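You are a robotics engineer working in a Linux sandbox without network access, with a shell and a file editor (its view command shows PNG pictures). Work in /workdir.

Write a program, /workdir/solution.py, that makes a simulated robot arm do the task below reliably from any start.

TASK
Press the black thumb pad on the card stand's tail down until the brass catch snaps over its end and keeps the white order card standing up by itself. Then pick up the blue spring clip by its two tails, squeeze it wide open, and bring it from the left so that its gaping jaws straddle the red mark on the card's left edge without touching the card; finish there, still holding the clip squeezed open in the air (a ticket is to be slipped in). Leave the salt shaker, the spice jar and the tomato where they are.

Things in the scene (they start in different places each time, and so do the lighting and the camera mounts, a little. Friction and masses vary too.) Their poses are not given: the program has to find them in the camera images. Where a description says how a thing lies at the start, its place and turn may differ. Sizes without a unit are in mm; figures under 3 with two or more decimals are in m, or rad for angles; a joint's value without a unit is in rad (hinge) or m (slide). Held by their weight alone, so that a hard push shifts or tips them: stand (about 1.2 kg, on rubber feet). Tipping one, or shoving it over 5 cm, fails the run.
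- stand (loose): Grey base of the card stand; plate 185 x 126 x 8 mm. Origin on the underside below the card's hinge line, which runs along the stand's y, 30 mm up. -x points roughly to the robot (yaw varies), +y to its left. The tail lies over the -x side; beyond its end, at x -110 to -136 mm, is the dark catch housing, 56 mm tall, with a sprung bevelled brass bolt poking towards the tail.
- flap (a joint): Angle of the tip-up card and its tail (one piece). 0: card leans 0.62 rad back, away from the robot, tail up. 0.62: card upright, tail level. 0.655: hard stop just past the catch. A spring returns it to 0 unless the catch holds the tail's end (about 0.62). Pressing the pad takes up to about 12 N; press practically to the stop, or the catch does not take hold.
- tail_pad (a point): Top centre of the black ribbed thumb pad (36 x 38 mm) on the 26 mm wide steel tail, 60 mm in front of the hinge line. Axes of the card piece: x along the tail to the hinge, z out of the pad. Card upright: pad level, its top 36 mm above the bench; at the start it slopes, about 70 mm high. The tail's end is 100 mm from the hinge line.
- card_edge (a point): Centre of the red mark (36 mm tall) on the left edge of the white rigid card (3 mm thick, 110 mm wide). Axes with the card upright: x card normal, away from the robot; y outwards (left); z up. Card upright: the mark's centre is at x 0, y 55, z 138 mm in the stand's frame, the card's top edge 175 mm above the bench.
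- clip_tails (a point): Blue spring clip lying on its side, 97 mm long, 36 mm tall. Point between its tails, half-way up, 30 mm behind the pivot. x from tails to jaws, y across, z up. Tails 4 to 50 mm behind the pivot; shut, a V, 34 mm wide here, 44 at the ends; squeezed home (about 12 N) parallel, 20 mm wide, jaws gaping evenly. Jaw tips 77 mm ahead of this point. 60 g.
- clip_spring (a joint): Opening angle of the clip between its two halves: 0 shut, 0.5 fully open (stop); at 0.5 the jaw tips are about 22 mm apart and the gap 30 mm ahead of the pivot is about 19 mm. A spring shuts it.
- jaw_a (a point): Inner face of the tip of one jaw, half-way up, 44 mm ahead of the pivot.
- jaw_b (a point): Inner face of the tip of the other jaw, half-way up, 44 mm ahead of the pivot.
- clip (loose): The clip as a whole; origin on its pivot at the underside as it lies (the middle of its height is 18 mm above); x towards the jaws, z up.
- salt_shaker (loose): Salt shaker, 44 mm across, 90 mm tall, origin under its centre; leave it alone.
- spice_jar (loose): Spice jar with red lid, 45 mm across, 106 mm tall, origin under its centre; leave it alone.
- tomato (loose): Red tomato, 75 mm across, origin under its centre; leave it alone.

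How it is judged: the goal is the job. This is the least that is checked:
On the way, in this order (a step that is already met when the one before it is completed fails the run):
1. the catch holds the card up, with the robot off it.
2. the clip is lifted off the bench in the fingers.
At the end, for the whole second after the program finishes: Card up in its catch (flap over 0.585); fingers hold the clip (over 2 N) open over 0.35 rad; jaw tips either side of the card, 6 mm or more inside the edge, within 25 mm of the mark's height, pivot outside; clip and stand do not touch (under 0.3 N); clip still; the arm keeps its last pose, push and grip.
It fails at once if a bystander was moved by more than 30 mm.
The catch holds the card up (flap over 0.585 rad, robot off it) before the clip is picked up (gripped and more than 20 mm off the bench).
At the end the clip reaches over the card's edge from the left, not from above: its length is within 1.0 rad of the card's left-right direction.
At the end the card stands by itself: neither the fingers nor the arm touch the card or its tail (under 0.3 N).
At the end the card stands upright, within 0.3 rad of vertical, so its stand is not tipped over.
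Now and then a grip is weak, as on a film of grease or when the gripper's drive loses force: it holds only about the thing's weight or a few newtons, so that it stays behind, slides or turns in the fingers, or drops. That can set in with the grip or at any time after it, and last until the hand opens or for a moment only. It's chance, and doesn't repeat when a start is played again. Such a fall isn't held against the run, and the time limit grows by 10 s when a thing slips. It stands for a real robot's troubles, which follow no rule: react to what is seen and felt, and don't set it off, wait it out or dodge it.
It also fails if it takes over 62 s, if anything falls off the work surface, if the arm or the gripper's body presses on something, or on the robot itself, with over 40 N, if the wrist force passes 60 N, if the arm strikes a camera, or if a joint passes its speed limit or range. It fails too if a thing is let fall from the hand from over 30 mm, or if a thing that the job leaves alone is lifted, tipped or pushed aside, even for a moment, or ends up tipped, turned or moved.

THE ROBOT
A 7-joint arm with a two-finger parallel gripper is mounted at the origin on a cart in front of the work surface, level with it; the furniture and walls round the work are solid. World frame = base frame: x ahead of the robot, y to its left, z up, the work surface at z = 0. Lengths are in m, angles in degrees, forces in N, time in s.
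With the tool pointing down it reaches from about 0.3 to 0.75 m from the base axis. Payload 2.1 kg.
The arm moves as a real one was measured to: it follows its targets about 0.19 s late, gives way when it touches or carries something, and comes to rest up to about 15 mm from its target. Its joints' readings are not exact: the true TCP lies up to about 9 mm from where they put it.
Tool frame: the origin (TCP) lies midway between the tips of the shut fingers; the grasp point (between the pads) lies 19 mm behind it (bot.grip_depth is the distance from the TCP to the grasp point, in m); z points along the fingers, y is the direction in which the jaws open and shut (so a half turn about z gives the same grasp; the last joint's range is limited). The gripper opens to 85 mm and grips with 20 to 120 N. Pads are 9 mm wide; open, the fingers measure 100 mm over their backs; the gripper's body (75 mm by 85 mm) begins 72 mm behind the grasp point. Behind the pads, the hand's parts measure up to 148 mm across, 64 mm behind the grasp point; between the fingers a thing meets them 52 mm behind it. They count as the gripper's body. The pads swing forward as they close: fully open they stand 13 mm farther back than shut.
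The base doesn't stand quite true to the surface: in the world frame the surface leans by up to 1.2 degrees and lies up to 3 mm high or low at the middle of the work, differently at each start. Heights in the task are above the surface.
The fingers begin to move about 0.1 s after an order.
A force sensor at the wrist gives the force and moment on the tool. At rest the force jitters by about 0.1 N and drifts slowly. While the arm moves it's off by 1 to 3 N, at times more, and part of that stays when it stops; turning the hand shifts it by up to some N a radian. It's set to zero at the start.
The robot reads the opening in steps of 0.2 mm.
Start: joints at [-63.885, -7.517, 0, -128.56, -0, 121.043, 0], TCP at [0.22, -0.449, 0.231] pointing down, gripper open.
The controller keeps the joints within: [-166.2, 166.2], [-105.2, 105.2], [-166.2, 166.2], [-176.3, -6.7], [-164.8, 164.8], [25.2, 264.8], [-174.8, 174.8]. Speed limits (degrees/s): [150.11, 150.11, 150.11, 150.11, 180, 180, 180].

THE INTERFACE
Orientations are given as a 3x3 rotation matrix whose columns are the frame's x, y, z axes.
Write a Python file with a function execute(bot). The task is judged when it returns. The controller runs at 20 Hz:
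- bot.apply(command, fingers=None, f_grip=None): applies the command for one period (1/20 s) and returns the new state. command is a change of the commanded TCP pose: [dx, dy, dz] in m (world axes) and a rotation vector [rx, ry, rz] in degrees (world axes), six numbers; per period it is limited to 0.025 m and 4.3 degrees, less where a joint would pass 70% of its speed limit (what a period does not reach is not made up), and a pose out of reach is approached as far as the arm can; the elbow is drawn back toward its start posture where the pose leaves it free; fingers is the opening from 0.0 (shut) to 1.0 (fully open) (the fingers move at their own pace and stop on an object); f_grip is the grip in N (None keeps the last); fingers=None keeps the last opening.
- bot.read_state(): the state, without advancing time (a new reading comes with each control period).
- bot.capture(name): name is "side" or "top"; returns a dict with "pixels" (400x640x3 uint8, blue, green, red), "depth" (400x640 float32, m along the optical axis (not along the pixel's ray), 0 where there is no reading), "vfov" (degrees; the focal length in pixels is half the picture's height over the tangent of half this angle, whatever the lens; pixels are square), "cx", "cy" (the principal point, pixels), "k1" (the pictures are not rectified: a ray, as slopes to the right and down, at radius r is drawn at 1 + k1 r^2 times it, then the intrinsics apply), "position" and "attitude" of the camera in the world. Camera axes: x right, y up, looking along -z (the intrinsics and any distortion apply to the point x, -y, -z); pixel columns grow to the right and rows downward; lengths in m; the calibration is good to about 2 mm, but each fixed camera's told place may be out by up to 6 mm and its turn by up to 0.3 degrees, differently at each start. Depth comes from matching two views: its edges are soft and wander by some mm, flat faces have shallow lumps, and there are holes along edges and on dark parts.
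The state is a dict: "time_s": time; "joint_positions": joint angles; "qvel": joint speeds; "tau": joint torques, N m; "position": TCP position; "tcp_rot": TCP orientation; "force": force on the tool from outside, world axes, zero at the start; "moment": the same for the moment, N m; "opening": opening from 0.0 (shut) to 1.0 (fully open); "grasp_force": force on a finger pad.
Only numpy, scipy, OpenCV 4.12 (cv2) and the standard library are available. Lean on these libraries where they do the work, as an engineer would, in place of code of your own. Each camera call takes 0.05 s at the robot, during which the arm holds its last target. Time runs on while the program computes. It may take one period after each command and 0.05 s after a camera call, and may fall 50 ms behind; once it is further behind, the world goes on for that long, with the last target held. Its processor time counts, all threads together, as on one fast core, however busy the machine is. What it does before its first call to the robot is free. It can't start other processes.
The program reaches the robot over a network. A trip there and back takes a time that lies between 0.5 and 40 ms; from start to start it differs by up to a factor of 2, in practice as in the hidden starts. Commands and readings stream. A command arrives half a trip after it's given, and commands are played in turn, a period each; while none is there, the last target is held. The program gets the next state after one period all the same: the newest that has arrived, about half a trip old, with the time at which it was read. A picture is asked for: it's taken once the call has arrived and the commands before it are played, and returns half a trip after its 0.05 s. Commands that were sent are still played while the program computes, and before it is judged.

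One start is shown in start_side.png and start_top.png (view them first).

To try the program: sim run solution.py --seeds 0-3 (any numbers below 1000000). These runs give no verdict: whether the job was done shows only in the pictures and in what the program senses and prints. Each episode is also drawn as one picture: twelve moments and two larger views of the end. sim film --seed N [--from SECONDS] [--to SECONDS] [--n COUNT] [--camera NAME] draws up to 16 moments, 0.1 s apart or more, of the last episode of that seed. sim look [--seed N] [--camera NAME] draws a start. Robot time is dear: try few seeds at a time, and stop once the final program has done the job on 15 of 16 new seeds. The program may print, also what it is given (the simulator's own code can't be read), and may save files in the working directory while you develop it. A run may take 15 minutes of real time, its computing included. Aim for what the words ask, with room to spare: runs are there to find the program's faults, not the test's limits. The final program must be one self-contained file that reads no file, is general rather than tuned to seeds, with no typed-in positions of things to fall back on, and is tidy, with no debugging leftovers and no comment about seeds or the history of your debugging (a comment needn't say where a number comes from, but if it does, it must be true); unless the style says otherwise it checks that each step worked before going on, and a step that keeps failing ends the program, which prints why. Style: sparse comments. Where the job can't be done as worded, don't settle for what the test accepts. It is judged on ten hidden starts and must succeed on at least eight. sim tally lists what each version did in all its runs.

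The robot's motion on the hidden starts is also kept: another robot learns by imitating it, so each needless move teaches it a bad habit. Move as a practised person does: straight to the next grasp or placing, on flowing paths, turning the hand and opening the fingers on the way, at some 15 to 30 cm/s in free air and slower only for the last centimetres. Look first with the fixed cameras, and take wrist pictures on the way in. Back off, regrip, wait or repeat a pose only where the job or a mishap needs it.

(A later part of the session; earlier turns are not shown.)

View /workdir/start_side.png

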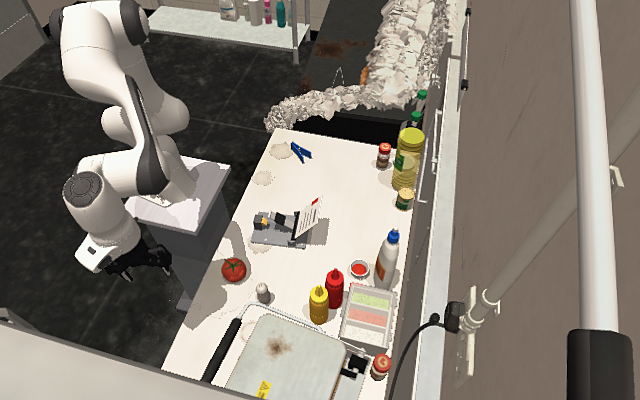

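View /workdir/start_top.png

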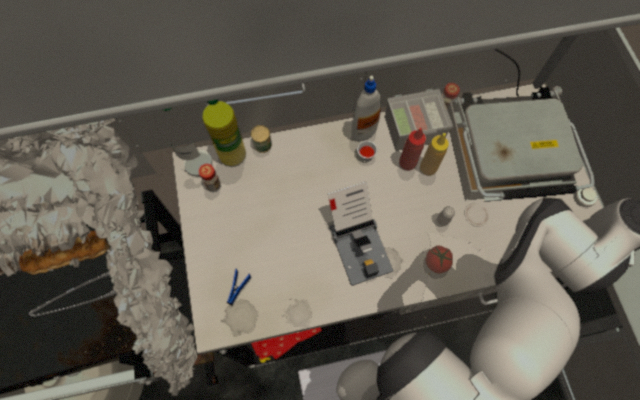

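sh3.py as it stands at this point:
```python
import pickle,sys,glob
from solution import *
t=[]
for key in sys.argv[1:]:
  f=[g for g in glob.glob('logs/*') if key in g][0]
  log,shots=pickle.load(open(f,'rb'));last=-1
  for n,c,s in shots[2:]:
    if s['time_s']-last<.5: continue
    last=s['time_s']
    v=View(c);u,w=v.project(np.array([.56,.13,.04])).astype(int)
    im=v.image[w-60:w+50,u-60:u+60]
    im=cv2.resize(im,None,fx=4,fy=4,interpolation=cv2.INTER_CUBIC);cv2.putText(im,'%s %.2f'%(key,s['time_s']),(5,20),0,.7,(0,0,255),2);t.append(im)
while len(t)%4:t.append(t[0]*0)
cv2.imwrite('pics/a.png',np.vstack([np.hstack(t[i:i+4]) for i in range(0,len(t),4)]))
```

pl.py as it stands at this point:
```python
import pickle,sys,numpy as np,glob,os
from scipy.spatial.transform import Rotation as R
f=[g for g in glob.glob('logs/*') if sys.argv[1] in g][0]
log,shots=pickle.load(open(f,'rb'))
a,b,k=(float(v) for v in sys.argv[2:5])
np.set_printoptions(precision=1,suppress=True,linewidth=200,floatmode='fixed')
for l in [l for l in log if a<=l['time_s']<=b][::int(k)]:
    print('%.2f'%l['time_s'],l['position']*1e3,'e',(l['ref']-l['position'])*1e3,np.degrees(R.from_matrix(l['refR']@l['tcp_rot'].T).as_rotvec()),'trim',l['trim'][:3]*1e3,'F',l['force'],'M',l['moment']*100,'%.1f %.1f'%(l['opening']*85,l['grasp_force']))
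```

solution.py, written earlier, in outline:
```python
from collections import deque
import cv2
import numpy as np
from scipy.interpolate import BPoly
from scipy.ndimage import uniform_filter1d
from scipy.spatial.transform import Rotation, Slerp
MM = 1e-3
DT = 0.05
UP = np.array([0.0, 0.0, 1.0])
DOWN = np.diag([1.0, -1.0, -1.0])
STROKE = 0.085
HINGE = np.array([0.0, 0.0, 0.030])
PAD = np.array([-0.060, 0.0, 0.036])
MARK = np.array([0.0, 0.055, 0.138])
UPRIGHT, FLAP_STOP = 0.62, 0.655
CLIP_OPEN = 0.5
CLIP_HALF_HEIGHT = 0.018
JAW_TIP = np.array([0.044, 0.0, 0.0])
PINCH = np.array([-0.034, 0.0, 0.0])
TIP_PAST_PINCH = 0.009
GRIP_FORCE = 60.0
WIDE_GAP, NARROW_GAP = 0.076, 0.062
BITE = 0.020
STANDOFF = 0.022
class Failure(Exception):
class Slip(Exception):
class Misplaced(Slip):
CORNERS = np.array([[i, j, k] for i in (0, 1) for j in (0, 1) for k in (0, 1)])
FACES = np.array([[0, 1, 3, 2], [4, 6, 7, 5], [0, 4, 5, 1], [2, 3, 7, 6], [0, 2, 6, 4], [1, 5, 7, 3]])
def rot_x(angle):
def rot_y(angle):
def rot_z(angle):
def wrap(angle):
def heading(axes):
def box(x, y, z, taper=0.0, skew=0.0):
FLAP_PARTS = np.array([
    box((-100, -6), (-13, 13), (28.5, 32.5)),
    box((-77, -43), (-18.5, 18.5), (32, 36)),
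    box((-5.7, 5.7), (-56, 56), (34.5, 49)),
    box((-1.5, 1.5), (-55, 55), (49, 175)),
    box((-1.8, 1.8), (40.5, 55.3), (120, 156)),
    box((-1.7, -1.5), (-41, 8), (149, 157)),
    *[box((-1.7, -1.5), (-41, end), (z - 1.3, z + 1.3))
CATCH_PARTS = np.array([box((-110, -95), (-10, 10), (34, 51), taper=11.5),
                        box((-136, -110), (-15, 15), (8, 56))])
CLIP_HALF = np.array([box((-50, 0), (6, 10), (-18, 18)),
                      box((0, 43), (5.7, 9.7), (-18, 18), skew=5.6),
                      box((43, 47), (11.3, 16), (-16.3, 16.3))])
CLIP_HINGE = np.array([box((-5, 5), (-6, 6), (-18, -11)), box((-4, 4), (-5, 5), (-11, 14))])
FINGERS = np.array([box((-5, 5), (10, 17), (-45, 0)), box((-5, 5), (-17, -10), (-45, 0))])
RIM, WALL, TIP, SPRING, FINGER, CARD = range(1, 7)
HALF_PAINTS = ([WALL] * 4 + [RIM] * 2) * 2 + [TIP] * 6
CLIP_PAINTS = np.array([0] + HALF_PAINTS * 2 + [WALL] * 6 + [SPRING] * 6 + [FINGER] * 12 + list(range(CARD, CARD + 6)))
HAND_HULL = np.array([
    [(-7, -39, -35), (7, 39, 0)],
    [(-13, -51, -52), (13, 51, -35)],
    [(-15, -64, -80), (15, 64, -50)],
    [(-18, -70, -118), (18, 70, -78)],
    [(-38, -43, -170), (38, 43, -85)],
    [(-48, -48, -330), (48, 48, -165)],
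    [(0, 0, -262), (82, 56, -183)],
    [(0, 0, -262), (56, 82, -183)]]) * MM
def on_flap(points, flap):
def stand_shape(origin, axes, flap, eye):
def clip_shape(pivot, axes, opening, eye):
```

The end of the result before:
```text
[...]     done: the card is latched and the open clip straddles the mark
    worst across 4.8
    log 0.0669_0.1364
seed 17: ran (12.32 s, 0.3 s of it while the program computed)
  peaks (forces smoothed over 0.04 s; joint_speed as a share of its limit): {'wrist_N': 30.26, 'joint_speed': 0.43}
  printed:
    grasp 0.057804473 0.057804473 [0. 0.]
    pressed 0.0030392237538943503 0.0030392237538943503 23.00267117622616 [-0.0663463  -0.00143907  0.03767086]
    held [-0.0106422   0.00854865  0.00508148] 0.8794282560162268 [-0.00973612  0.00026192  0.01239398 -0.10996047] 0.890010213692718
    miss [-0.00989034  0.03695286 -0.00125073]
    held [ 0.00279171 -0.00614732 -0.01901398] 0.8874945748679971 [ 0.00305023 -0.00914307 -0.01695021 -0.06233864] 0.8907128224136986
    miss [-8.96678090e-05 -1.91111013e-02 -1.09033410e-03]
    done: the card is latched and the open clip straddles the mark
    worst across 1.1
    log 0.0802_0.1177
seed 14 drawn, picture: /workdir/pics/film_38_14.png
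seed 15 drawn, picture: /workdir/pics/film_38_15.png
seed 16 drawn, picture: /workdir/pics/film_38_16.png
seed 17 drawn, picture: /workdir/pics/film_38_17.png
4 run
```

```bash
cd /workdir; python3 sh3.py 0.0809 0.0523 0.1045; python3 pl.py 0.0809 2.9 4.8 1 | cut -c1-170;python3 pl.py 0.0809 10.2 13.2 3 | cut -c1-170; python3 pl.py 0.0530 4.3 7 2 | cut -c1-100
```

View /workdir/pics/a.png

```text
2.91 [560.0 -61.7 125.3] e [  8.7   3.7 -28.7] [ 0.2  0.3 -0.5] trim [-0.7 -1.3 -0.3] F [0.5 5.6 1.0] M [ 1.8 32.6 -2.6] 0.0 0.0
2.96 [560.5 -58.6 115.4] e [  7.9   0.9 -22.5] [ 0.1  0.0 -0.5] trim [-0.5 -1.4 -0.4] F [0.1 3.4 1.8] M [-1.7 35.6 -3.4] 0.0 0.0
3.01 [559.4 -56.1 105.2] e [  8.5  -1.5 -15.8] [-0.1 -0.5 -0.5] trim [-0.3 -1.5 -0.5] F [-1.3  3.5 -0.6] M [-0.3 45.3 -3.4] 0.0 0.0
3.06 [558.1 -54.5  95.8] e [ 9.2 -3.0 -9.8] [-0.3 -0.9 -0.5] trim [ 0.0 -1.6 -0.4] F [-1.4  3.0 -0.3] M [-1.3 45.7 -2.8] 0.0 0.0
3.11 [557.1 -54.0  87.7] e [ 9.3 -3.5 -5.1] [-0.5 -1.2 -0.5] trim [ 0.5 -1.8 -0.2] F [-2.2  3.5 -0.3] M [-1.9 46.2 -2.2] 0.0 0.0
3.16 [556.4 -54.4  81.2] e [ 8.9 -3.3 -1.9] [-0.5 -1.4 -0.4] trim [ 1.0 -2.0  0.2] F [-1.6  3.3 -0.8] M [-4.3 44.7 -1.1] 0.0 0.0
3.21 [556.4 -55.3  76.5] e [ 7.6 -2.6 -0.4] [-0.6 -1.4 -0.3] trim [ 1.6 -2.1  0.8] F [-2.3  3.5  2.4] M [20.5 39.7  1.5] -0.0 1.2
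3.26 [557.0 -56.1  73.8] e [ 3.3 -2.3 -1.1] [-0.5 -1.3 -0.2] trim [ 2.1 -2.2  1.3] F [-1.9  3.9  2.8] M [22.4 39.3  4.6] -0.0 1.2
3.31 [557.6 -56.7  72.2] e [-0.6 -2.1 -3.0] [-0.5 -1.1 -0.1] trim [ 2.5 -2.3  1.8] F [-1.7  4.0  3.8] M [27.2 36.3  3.5] -0.0 1.3
3.36 [557.7 -57.1  71.2] e [-3.5 -2.1 -5.4] [-0.5 -1.0 -0.0] trim [ 2.5 -2.3  1.8] F [-2.3  3.7  4.8] M [38.2 32.8  8.8] -0.0 1.4
3.41 [556.9 -57.3  70.0] e [-5.1 -2.3 -7.7] [-0.4 -0.9  0.0] trim [ 2.5 -2.3  1.8] F [-1.3  4.2  4.0] M [41.1 21.8  7.5] -0.0 1.4
3.46 [555.5 -57.4  68.4] e [-5.8 -2.4 -9.5] [-0.4 -0.7  0.1] trim [ 2.5 -2.3  1.8] F [0.1 4.3 2.2] M [ 45.6 -25.1   7.0] -0.0 1.3
3.51 [554.0 -57.7  66.3] e [ -6.2  -2.5 -10.9] [-0.3 -0.6  0.2] trim [ 2.7 -2.3  2.0] F [-0.0  4.7  3.1] M [ 51.1 -38.4   7.0] -0.0 1.4
3.56 [552.5 -57.9  63.6] e [ -6.2  -2.5 -11.7] [-0.3 -0.4  0.3] trim [ 2.7 -2.3  2.0] F [0.9 4.5 1.8] M [ 49.0 -42.4   7.7] -0.0 1.5
3.61 [551.0 -58.1  60.7] e [ -6.0  -2.5 -12.2] [-0.3 -0.3  0.4] trim [ 2.7 -2.3  2.0] F [0.5 4.7 3.1] M [ 47.6 -45.6   7.5] -0.0 1.6
3.66 [549.5 -58.3  57.5] e [ -5.6  -2.4 -12.6] [-0.3 -0.2  0.4] trim [ 2.7 -2.3  2.0] F [1.6 5.1 3.0] M [ 43.9 -57.4   5.2] -0.0 1.6
3.71 [548.3 -58.4  54.4] e [ -5.2  -2.4 -13.0] [-0.3 -0.1  0.5] trim [ 2.7 -2.3  2.0] F [1.1 3.7 3.2] M [ 46.3 -60.6   4.0] -0.0 1.7
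3.76 [547.2 -58.6  51.3] e [ -4.8  -2.3 -13.3] [-0.3 -0.0  0.5] trim [ 2.7 -2.3  2.0] F [1.5 4.2 2.6] M [ 48.7 -66.5   4.8] -0.0 1.8
3.81 [546.5 -58.8  48.4] e [ -4.5  -2.2 -13.9] [-0.3  0.1  0.5] trim [ 2.7 -2.3  2.0] F [-0.6  6.1 11.5] M [101.1 -85.2  18.3] -0.0 6.2
3.86 [546.3 -58.9  47.0] e [ -5.2  -2.2 -15.4] [-0.2  0.3  0.4] trim [ 2.7 -2.3  2.0] F [-2.7  6.4 13.9] M [129.1 -22.5  30.0] -0.0 6.9
3.91 [546.2 -58.9  46.7] e [ -6.6  -2.5 -17.5] [-0.1  0.5  0.3] trim [ 2.7 -2.3  2.0] F [-3.6  6.0 14.4] M [106.6 -13.9  22.7] -0.0 6.7
3.96 [546.1 -58.8  46.6] e [ -8.0  -2.7 -19.7] [0.0 0.7 0.2] trim [ 2.7 -2.3  2.0] F [-4.0  6.5 16.4] M [112.1  -7.1  26.5] -0.0 7.7
4.01 [546.1 -58.9  46.5] e [ -9.2  -2.9 -21.6] [0.1 0.8 0.1] trim [ 2.7 -2.3  2.0] F [-4.2  7.1 17.5] M [131.3  -8.1  33.7] -0.0 8.2
4.06 [546.0 -58.8  46.3] e [-10.3  -3.1 -23.5] [0.2 1.0 0.1] trim [ 2.7 -2.3  2.0] F [-3.8  7.0 17.9] M [123.9 -26.6  29.1] -0.0 8.4
4.11 [545.9 -58.8  46.2] e [-11.5  -3.2 -25.3] [0.2 1.3 0.2] trim [ 2.7 -2.3  2.0] F [-3.2  7.0 17.6] M [123.4 -41.7  27.6] -0.0 8.5
4.16 [545.8 -58.8  46.1] e [-12.6  -3.4 -27.2] [0.2 1.5 0.3] trim [ 2.7 -2.3  2.0] F [-2.5  6.8 18.1] M [122.9 -58.3  30.2] -0.0 8.4
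4.21 [545.7 -58.8  46.0] e [-13.7  -3.6 -29.0] [0.3 1.7 0.3] trim [ 2.7 -2.3  2.0] F [-2.2  7.2 18.3] M [126.5 -84.6  31.1] -0.0 8.8
4.26 [545.7 -58.8  45.7] e [-14.8  -3.8 -30.7] [0.3 1.9 0.4] trim [ 2.7 -2.3  2.0] F [-2.2  6.9 18.8] M [125.5 -87.9  31.8] -0.0 9.0
4.31 [545.6 -58.8  45.4] e [-15.9  -4.0 -32.4] [0.4 2.1 0.4] trim [ 2.7 -2.3  2.0] F [-2.4  7.3 20.7] M [131.1 -97.8  32.3] -0.0 9.9
4.36 [545.4 -58.8  45.0] e [-17.1  -4.1 -34.0] [0.5 2.3 0.4] trim [ 2.7 -2.3  2.0] F [-2.4  7.4 20.5] M [ 133.6 -101.6   34.0] -0.0 9.9
4.41 [545.3 -58.8  44.5] e [-18.1  -4.3 -35.5] [0.5 2.5 0.4] trim [ 2.7 -2.3  2.0] F [-2.6  7.8 22.0] M [ 141.8 -114.3   35.9] -0.0 10.6
4.46 [545.2 -58.8  44.1] e [-19.2  -4.4 -37.1] [0.6 2.7 0.4] trim [ 2.7 -2.3  2.0] F [-2.4  8.4 23.3] M [ 151.1 -125.0   40.5] -0.0 11.3
4.51 [544.9 -58.8  43.5] e [-20.2  -4.6 -38.4] [0.6 2.8 0.4] trim [ 2.7 -2.3  2.0] F [ 2.6  6.9 11.4] M [  94.2 -145.2   21.8] -0.0 4.0
4.56 [543.9 -58.9  40.6] e [-20.9  -4.8 -38.5] [0.6 2.7 0.4] trim [ 2.7 -2.3  2.0] F [2.2 5.0 8.9] M [ 17.2 -82.7  -0.6] -0.0 2.1
4.61 [540.8 -59.7  34.6] e [-19.9  -4.2 -35.7] [0.5 2.3 0.4] trim [ 2.7 -2.3  2.0] F [ 2.2 11.1 24.8] M [ 281.2 -343.6   72.2] -0.0 14.0
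4.66 [541.4 -59.5  33.3] e [-20.5  -4.4 -34.5] [0.5 2.7 0.4] trim [ 2.7 -2.3  2.0] F [-14.7   8.0  42.8] M [161.8  44.4  49.3] -0.0 22.2
4.71 [541.0 -59.5  34.7] e [-20.1  -4.4 -35.8] [0.6 3.0 0.4] trim [ 2.7 -2.3  2.0] F [-1.4  8.0 23.6] M [ 150.3 -154.6   39.7] -0.0 10.9
4.76 [541.0 -59.5  34.8] e [-0.0 -0.0  1.7] [0.0 0.2 0.0] trim [ 2.7 -2.3  2.0] F [-0.6  7.5 22.5] M [ 156.8 -173.8   44.1] -0.0 10.9
10.21 [628.8 178.6  88.8] e [-1.4 -0.4 -2.7] [-0.0  0.4 -0.0] trim [-1.7  1.9  1.8] F [-3.8  3.6  0.8] M [-21.5  19.5  -8.6] 76.1 0.0
10.42 [627.3 177.7  88.7] e [ 5.7  5.6 -4.2] [ 0.1  0.1 -0.0] trim [-1.9  1.9  1.2] F [-3.4  2.9  0.1] M [-24.1  15.3  -7.7] 76.1 0.0
10.57 [626.9 179.3  85.7] e [ 13.6  11.1 -14.9] [-0.6  0.6 -2.3] trim [-1.8  2.0  0.9] F [-4.3  3.6  0.5] M [-22.6  20.0  -8.3] 76.1 0.0
10.72 [631.1 185.1  77.9] e [ 12.3   7.9 -21.9] [-3.2  2.4 -7.1] trim [-1.4  2.2  0.9] F [-3.6  2.5 -0.1] M [-19.8  12.7  -9.2] 76.1 0.0
10.87 [631.4 190.5  62.8] e [ 13.0   3.6 -19.9] [-3.8  2.1 -7.5] trim [-0.5  2.5  0.7] F [-2.4  2.2  1.4] M [-15.8  11.6  -7.6] 63.1 0.0
11.02 [632.9 195.5  47.0] e [ 11.8  -1.1 -12.9] [-2.4  0.8 -4.3] trim [0.9 2.6 0.5] F [-3.2  4.6 -0.8] M [-5.4  6.2 -8.4] 61.9 0.0
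11.17 [637.2 197.9  34.4] e [ 7.5 -3.6 -0.3] [-1.0 -0.1 -1.6] trim [2.9 2.0 0.7] F [-2.8  3.9 -0.1] M [-2.8  2.6 -7.3] 61.9 0.0
11.32 [642.2 196.5  30.5] e [ 2.5 -2.1 -4.3] [-0.5 -0.1 -0.4] trim [4.2 1.3 1.0] F [-2.6  3.6 -0.3] M [-3.4  0.2 -7.9] 61.9 0.0
11.47 [646.0 194.3  29.9] e [ -1.3   0.2 -13.9] [-0.4  0.0  0.1] trim [4.4 1.1 1.6] F [-2.4  3.2  1.1] M [-5.2  0.5 -7.7] 61.9 0.0
11.62 [646.9 193.3  28.3] e [ -2.3   1.2 -21.1] [-0.3  0.1  0.1] trim [4.2 1.1 1.2] F [-4.3  2.4 10.4] M [-56.0  18.3 -11.8] 61.9 5.4
11.77 [647.5 192.8  27.7] e [ -3.0   1.6 -23.1] [-0.1  0.3  0.0] trim [ 3.7  1.4 -0.9] F [-4.1  1.9 15.9] M [-88.8  17.8 -11.0] 62.1 8.0
11.92 [648.9 192.4  27.4] e [ -4.3   2.0 -22.8] [-0.1  0.5  0.0] trim [ 2.9  1.8 -3.8] F [-4.0  1.1 18.1] M [-111.9    7.6  -13.6] 62.1 8.9
12.07 [649.5 191.9  27.2] e [ -4.9   2.5 -22.6] [-0.0  0.6  0.1] trim [ 1.8  2.3 -6.8] F [-3.7  0.7 18.6] M [-125.0   -3.6  -12.9] 62.1 9.3
12.22 [649.6 191.6  27.0] e [ -5.0   2.8 -22.4] [-0.0  0.6  0.1] trim [ 0.6  3.0 -9.8] F [-3.4  0.4 19.9] M [-137.2  -10.7  -13.9] 62.1 10.0
12.37 [649.6 191.9  26.9] e [ -5.1   2.5 -22.3] [0.0 0.7 0.1] trim [ -0.6   3.6 -12.8] F [-3.3  0.4 21.8] M [-146.7  -12.5  -11.7] 62.1 10.7
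12.52 [649.7 192.7  26.8] e [ -5.1   1.8 -22.2] [ 0.0  0.7 -0.0] trim [ -1.8   4.2 -15.8] F [-3.4  0.5 23.1] M [-143.5  -15.8  -13.2] 62.1 11.3
12.67 [649.6 193.7  26.8] e [ -5.1   0.7 -22.2] [ 0.0  0.8 -0.1] trim [ -3.0   4.5 -18.8] F [-3.4  1.1 24.6] M [-133.0  -18.2  -13.8] 62.1 11.7
12.82 [649.5 194.8  26.7] e [ -5.0  -0.4 -22.1] [-0.0  0.8 -0.2] trim [ -4.3   4.6 -21.8] F [-3.6  1.5 25.9] M [-116.5  -19.9  -12.4] 62.1 12.1
12.97 [649.4 195.9  26.6] e [ -4.9  -1.5 -22.0] [-0.0  0.8 -0.2] trim [ -5.4   4.4 -24.8] F [-3.3  1.7 27.5] M [-117.7  -33.4  -11.5] 62.1 12.5
13.17 [649.7 196.0  26.5] e [ -5.2  -1.5 -21.9] [-0.0  0.9 -0.2] trim [ -6.6   4.0 -25.0] F [-3.3  2.2 28.4] M [-103.3  -32.3  -10.2] 62.1 12.5
4.30 [490.7  -3.5  45.4] e [-12.7  -3.6 -31.3] [0.3 2.1 0.3] trim [ 3.4 -1.1  2.0] F [-2.8  4.0 21.2
4.40 [490.4  -3.5  44.4] e [-14.8  -4.0 -34.3] [0.4 2.5 0.4] trim [ 3.4 -1.1  2.0] F [-3.3  5.0 23.8
4.50 [489.6  -3.6  42.1] e [-16.3  -4.4 -36.1] [0.5 2.8 0.4] trim [ 3.4 -1.1  2.0] F [6.3 4.5 9.1] M
4.60 [486.9  -4.9  33.3] e [-17.7  -3.9 -34.2] [0.4 2.5 0.7] trim [ 3.4 -1.1  2.0] F [-13.1   9.1  4
4.70 [486.5  -4.5  34.2] e [-17.3  -4.3 -35.1] [0.7 3.2 0.5] trim [ 3.4 -1.1  2.0] F [-2.7  4.9 25.8
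4.80 [486.8  -4.5  34.3] e [-0.3 -0.0  4.1] [ 0.3  0.4 -0.4] trim [ 3.4 -1.1  2.0] F [-5.7  5.8 26.1
4.90 [487.2  -4.2  36.4] e [-0.7 -0.1 11.7] [ 0.3  0.6 -0.4] trim [ 3.3 -1.1  1.9] F [-1.0  1.4  4.0
5.00 [487.2  -4.2  40.1] e [-0.8  1.9 24.6] [-0.1  0.4  0.3] trim [ 3.3 -1.2  1.8] F [0.2 0.3 0.0] M
5.10 [485.4  -4.8  45.5] e [ 0.2 10.5 38.6] [-0.4 -0.2  0.5] trim [ 3.3 -1.2  1.7] F [ 2.1 -0.3 -0.5
5.20 [484.6  -3.9  56.4] e [-0.5 25.5 43.7] [-0.8  0.7  1.5] trim [ 3.3 -1.1  1.8] F [ 0.4 -1.4 -0.2
5.30 [484.2   4.6  71.9] e [-1.9 38.0 38.6] [-1.4  3.2  2.8] trim [ 3.3 -1.1  2.0] F [-0.3 -1.0 -1.4
5.40 [484.2  18.4  88.2] e [-3.8 46.1 27.3] [-1.9  6.1  4.0] trim [ 3.4 -1.1  2.2] F [ 0.6 -0.8 -0.1
5.50 [484.9  33.2 102.4] e [-6.5 53.2 14.1] [-2.3  8.9  5.0] trim [ 3.4 -1.0  2.4] F [-0.8  0.4  0.4
5.60 [484.5  50.1 113.2] e [-8.0 58.8  0.8] [-2.6 10.4  5.4] trim [ 3.3 -0.8  2.5] F [ 1.9 -1.8  0.3
5.70 [480.1  72.0 119.3] e [ -5.6  59.8 -13.0] [-2.4  9.4  4.7] trim [ 3.2 -0.6  2.6] F [-0.1 -1.7  
5.80 [473.4 100.3 121.1] e [ -0.7  51.7 -28.5] [-1.1  5.9  2.7] trim [ 3.2 -0.4  2.5] F [ 0.5 -0.3  
5.90 [471.6 130.6 117.2] e [  0.1  34.2 -42.8] [-0.0  3.3  0.7] trim [ 3.3 -0.3  2.4] F [ 1.1  2.7 -
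6.00 [472.4 154.5 105.3] e [ -1.0  15.9 -48.9] [ 0.3  2.3 -0.2] trim [ 3.3 -0.3  2.1] F [0.8 1.9 1.3
6.10 [467.1 166.3  84.0] e [  4.3   5.7 -42.1] [ 0.6  1.0 -0.5] trim [ 3.3 -0.3  1.8] F [1.2 3.1 0.1
6.20 [461.4 169.2  59.3] e [ 10.0   3.2 -27.8] [ 0.6 -0.2 -0.5] trim [ 3.6 -0.4  1.5] F [ 1.9  2.4 -
6.30 [458.8 168.0  38.4] e [12.6  4.5 -6.8] [ 0.3 -1.0 -0.2] trim [ 4.4 -0.2  1.5] F [-0.2  0.3 -2.3
6.40 [461.2 167.5  26.8] e [10.2  5.0  0.8] [-0.2 -1.1  0.0] trim [6.1 0.4 2.0] F [ 0.3 -0.2 -1.9] M
6.50 [469.2 168.6  26.2] e [ 2.3  3.9 -5.5] [-0.4 -0.6  0.3] trim [7.2 1.0 2.7] F [ 1.0 -0.0 -0.3] M
6.60 [477.2 170.8  28.6] e [ -5.7   1.7 -14.6] [-0.4  0.2  0.2] trim [7.2 1.3 3.2] F [ 1.0 -0.1  0.9
6.70 [479.6 172.7  27.4] e [ -8.1  -0.3 -18.9] [-0.3  0.6  0.1] trim [6.5 1.4 2.9] F [1.1 0.9 1.1] M
6.80 [478.1 173.8  21.8] e [ -6.6  -1.4 -15.7] [-0.2  0.5  0.0] trim [5.6 1.4 2.1] F [ 1.2  0.2 -0.7
6.90 [475.7 174.1  14.3] e [-4.1 -1.7 -8.6] [-0.1  0.1  0.0] trim [4.8 1.2 1.0] F [ 0.5  0.6 -0.9] M
7.00 [472.7 173.3   7.0] e [-1.1 -0.9 -1.3] [-0.0 -0.4  0.0] trim [4.2 0.9 0.3] F [ 0.0  0.9 -0.1] M
```

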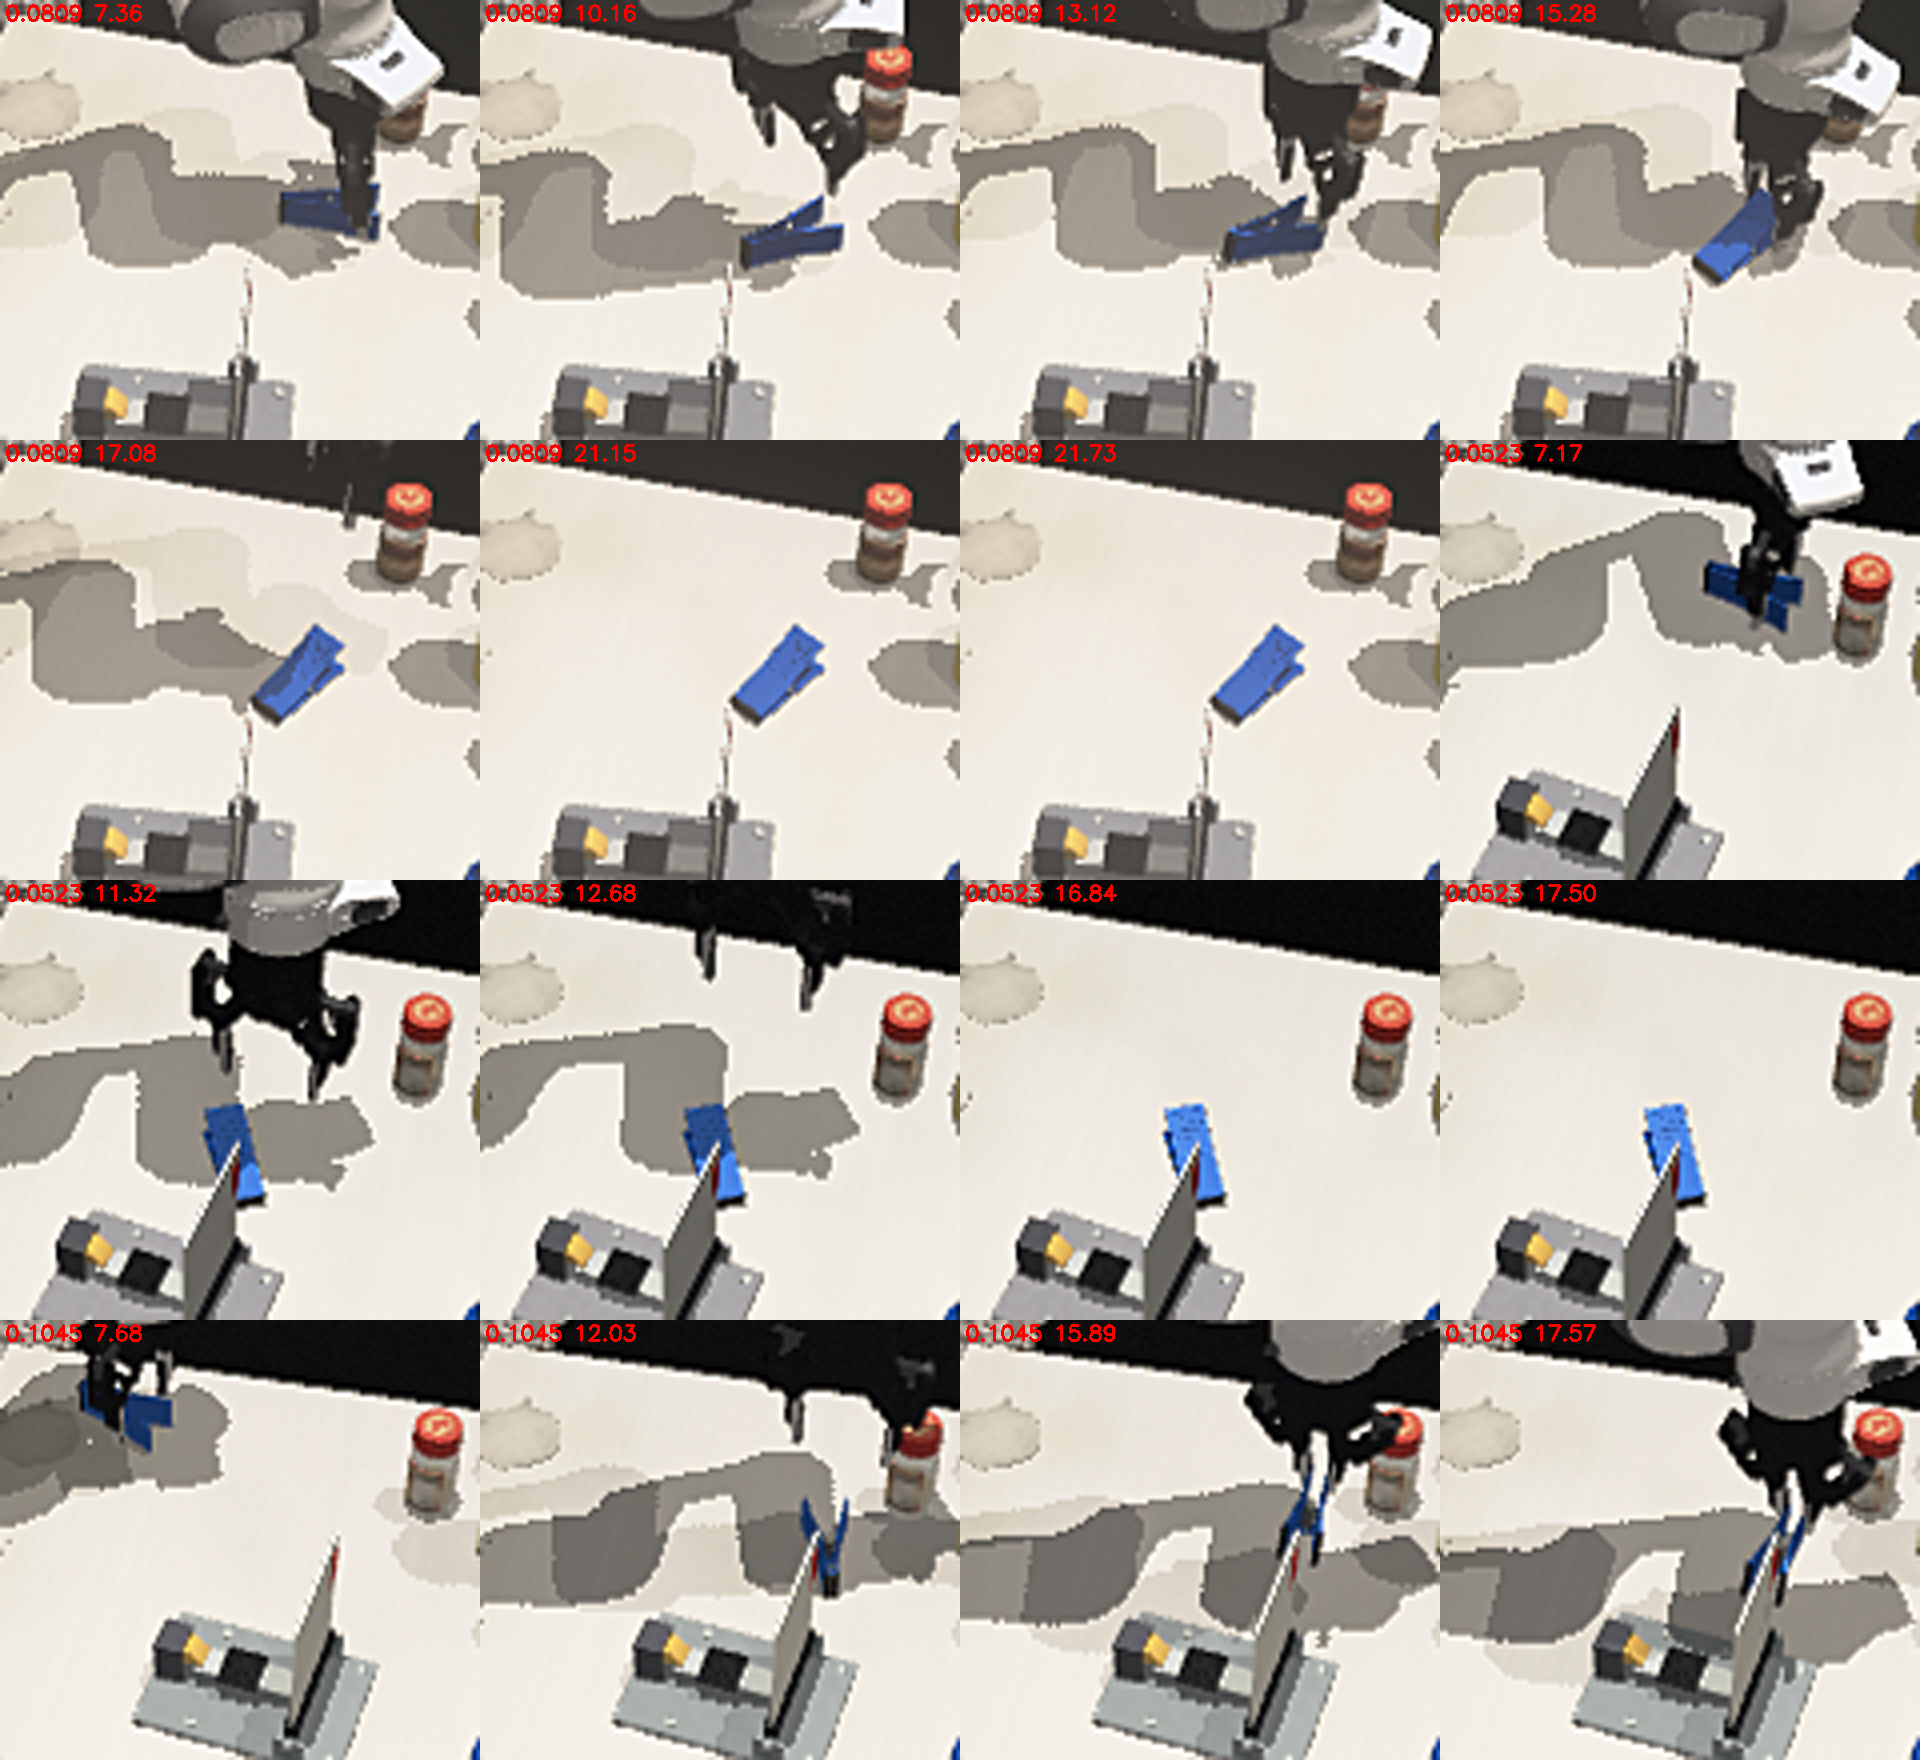

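```bash
cd /workdir; cat > ident3.py <<'E'
import pickle,glob,numpy as np
from solution import *
np.set_printoptions(precision=3,suppress=True,linewidth=200)
for sh_ in (0,1,2):
  rows=[]
  for f in sorted(glob.glob('logs/*')):
    log,sh=pickle.load(open(f,'rb'));s0=sh[0][2]
    if 'jm' not in log[0]: continue
    t=np.array([l['time_s'] for l in log]);q=np.radians([l['joint_positions'] for l in log])
    u=s0['position']+np.cumsum([l['cmd'][:3] for l in log],0);U=[];r=Rotation.from_matrix(s0['tcp_rot'])
    for l in log: r=Rotation.from_rotvec(np.radians(l['cmd'][3:]))*r;U.append(r.as_matrix())
    qd=np.gradient(q,t,axis=0);qdd=np.zeros_like(q);qdd[1:-1]=np.diff(q,2,axis=0)/.0025
    for i in range(4,len(log)-2):
        l=log[i]
        if l['position'][2]<.095 and (l['opening']<.05 or l['position'][2]<.035) or t[i+1]-t[i-4]>.255: continue
        J=jacobian(l['joint_positions'],l['position']);dq=np.linalg.pinv(J)@difference((u[i-sh_],U[i-sh_]),(l['position'],l['tcp_rot']));n=np.linalg.svd(J)[2][-1];dq+=n*(n@qd[i])*.15
        rows.append((dq,qd[i],qdd[i]))
  rows=np.array(rows);print('shift',sh_,len(rows))
  for j in range(7):
    m=abs(rows[:,1,j])>.03;grp=[1,3,5] if j in(1,3,5) else [0,2,4] if j<6 else [6]
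    A=np.c_[np.sign(rows[m,1,j]),rows[m,1,j],np.ones(m.sum()),rows[m,2][:,grp]];w=np.linalg.lstsq(A,rows[m,0,j],rcond=None)[0];print(j,w*1e3,'rms',((rows[m,0,j]-A@w).std()*1e3).round(1))
E
python3 ident3.py
```

```text
shift 0 1683
0 [  0.95  189.845  -1.565  12.49    5.816  -1.035] rms 9.9
1 [ 14.246 236.853 -10.398  31.048  -3.395  -3.361] rms 12.6
2 [ -4.546 219.505   0.909   1.47    9.11   -0.854] rms 10.2
3 [ 17.412 239.567 -10.396   1.316  17.162   1.772] rms 15.2
4 [ 21.332 205.072  -5.118  -8.255 -15.368   6.521] rms 19.0
5 [ 22.242 182.443  -2.098   8.628  -7.519   9.297] rms 10.7
6 [ 20.07  197.413  -0.874  13.458] rms 18.0
shift 1 1683
0 [  0.934 149.117   0.149   5.912   3.338  -0.259] rms 7.1
1 [ 13.57  196.759  -9.55   22.849  -4.391  -2.049] rms 10.0
2 [ -6.449 174.243  -1.993   4.023   7.125  -1.738] rms 8.6
3 [ 17.349 197.107  -7.894  -1.547  10.8     3.576] rms 13.1
4 [ 19.684 154.897  -4.015  -5.232  -8.838   2.125] rms 12.1
5 [ 22.545 136.191  -3.256   7.048  -5.532   3.333] rms 8.3
6 [ 20.512 149.162  -0.989   6.15 ] rms 11.9
shift 2 1683
0 [  0.888 106.713   1.973  -0.084   1.006   0.437] rms 5.7
1 [ 12.95  153.774  -8.747  14.592  -4.732  -1.002] rms 9.1
2 [ -8.068 125.951  -4.696   6.956   6.244  -2.366] rms 8.4
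3 [ 16.889 151.772  -6.107  -3.25    3.191   3.871] rms 12.6
4 [ 17.567 104.248  -2.644  -2.617  -3.225  -1.808] rms 7.7
5 [23.    86.899 -4.125  5.045 -2.272 -0.744] rms 7.9
6 [19.731 99.983 -1.364 -0.018] rms 8.5
```

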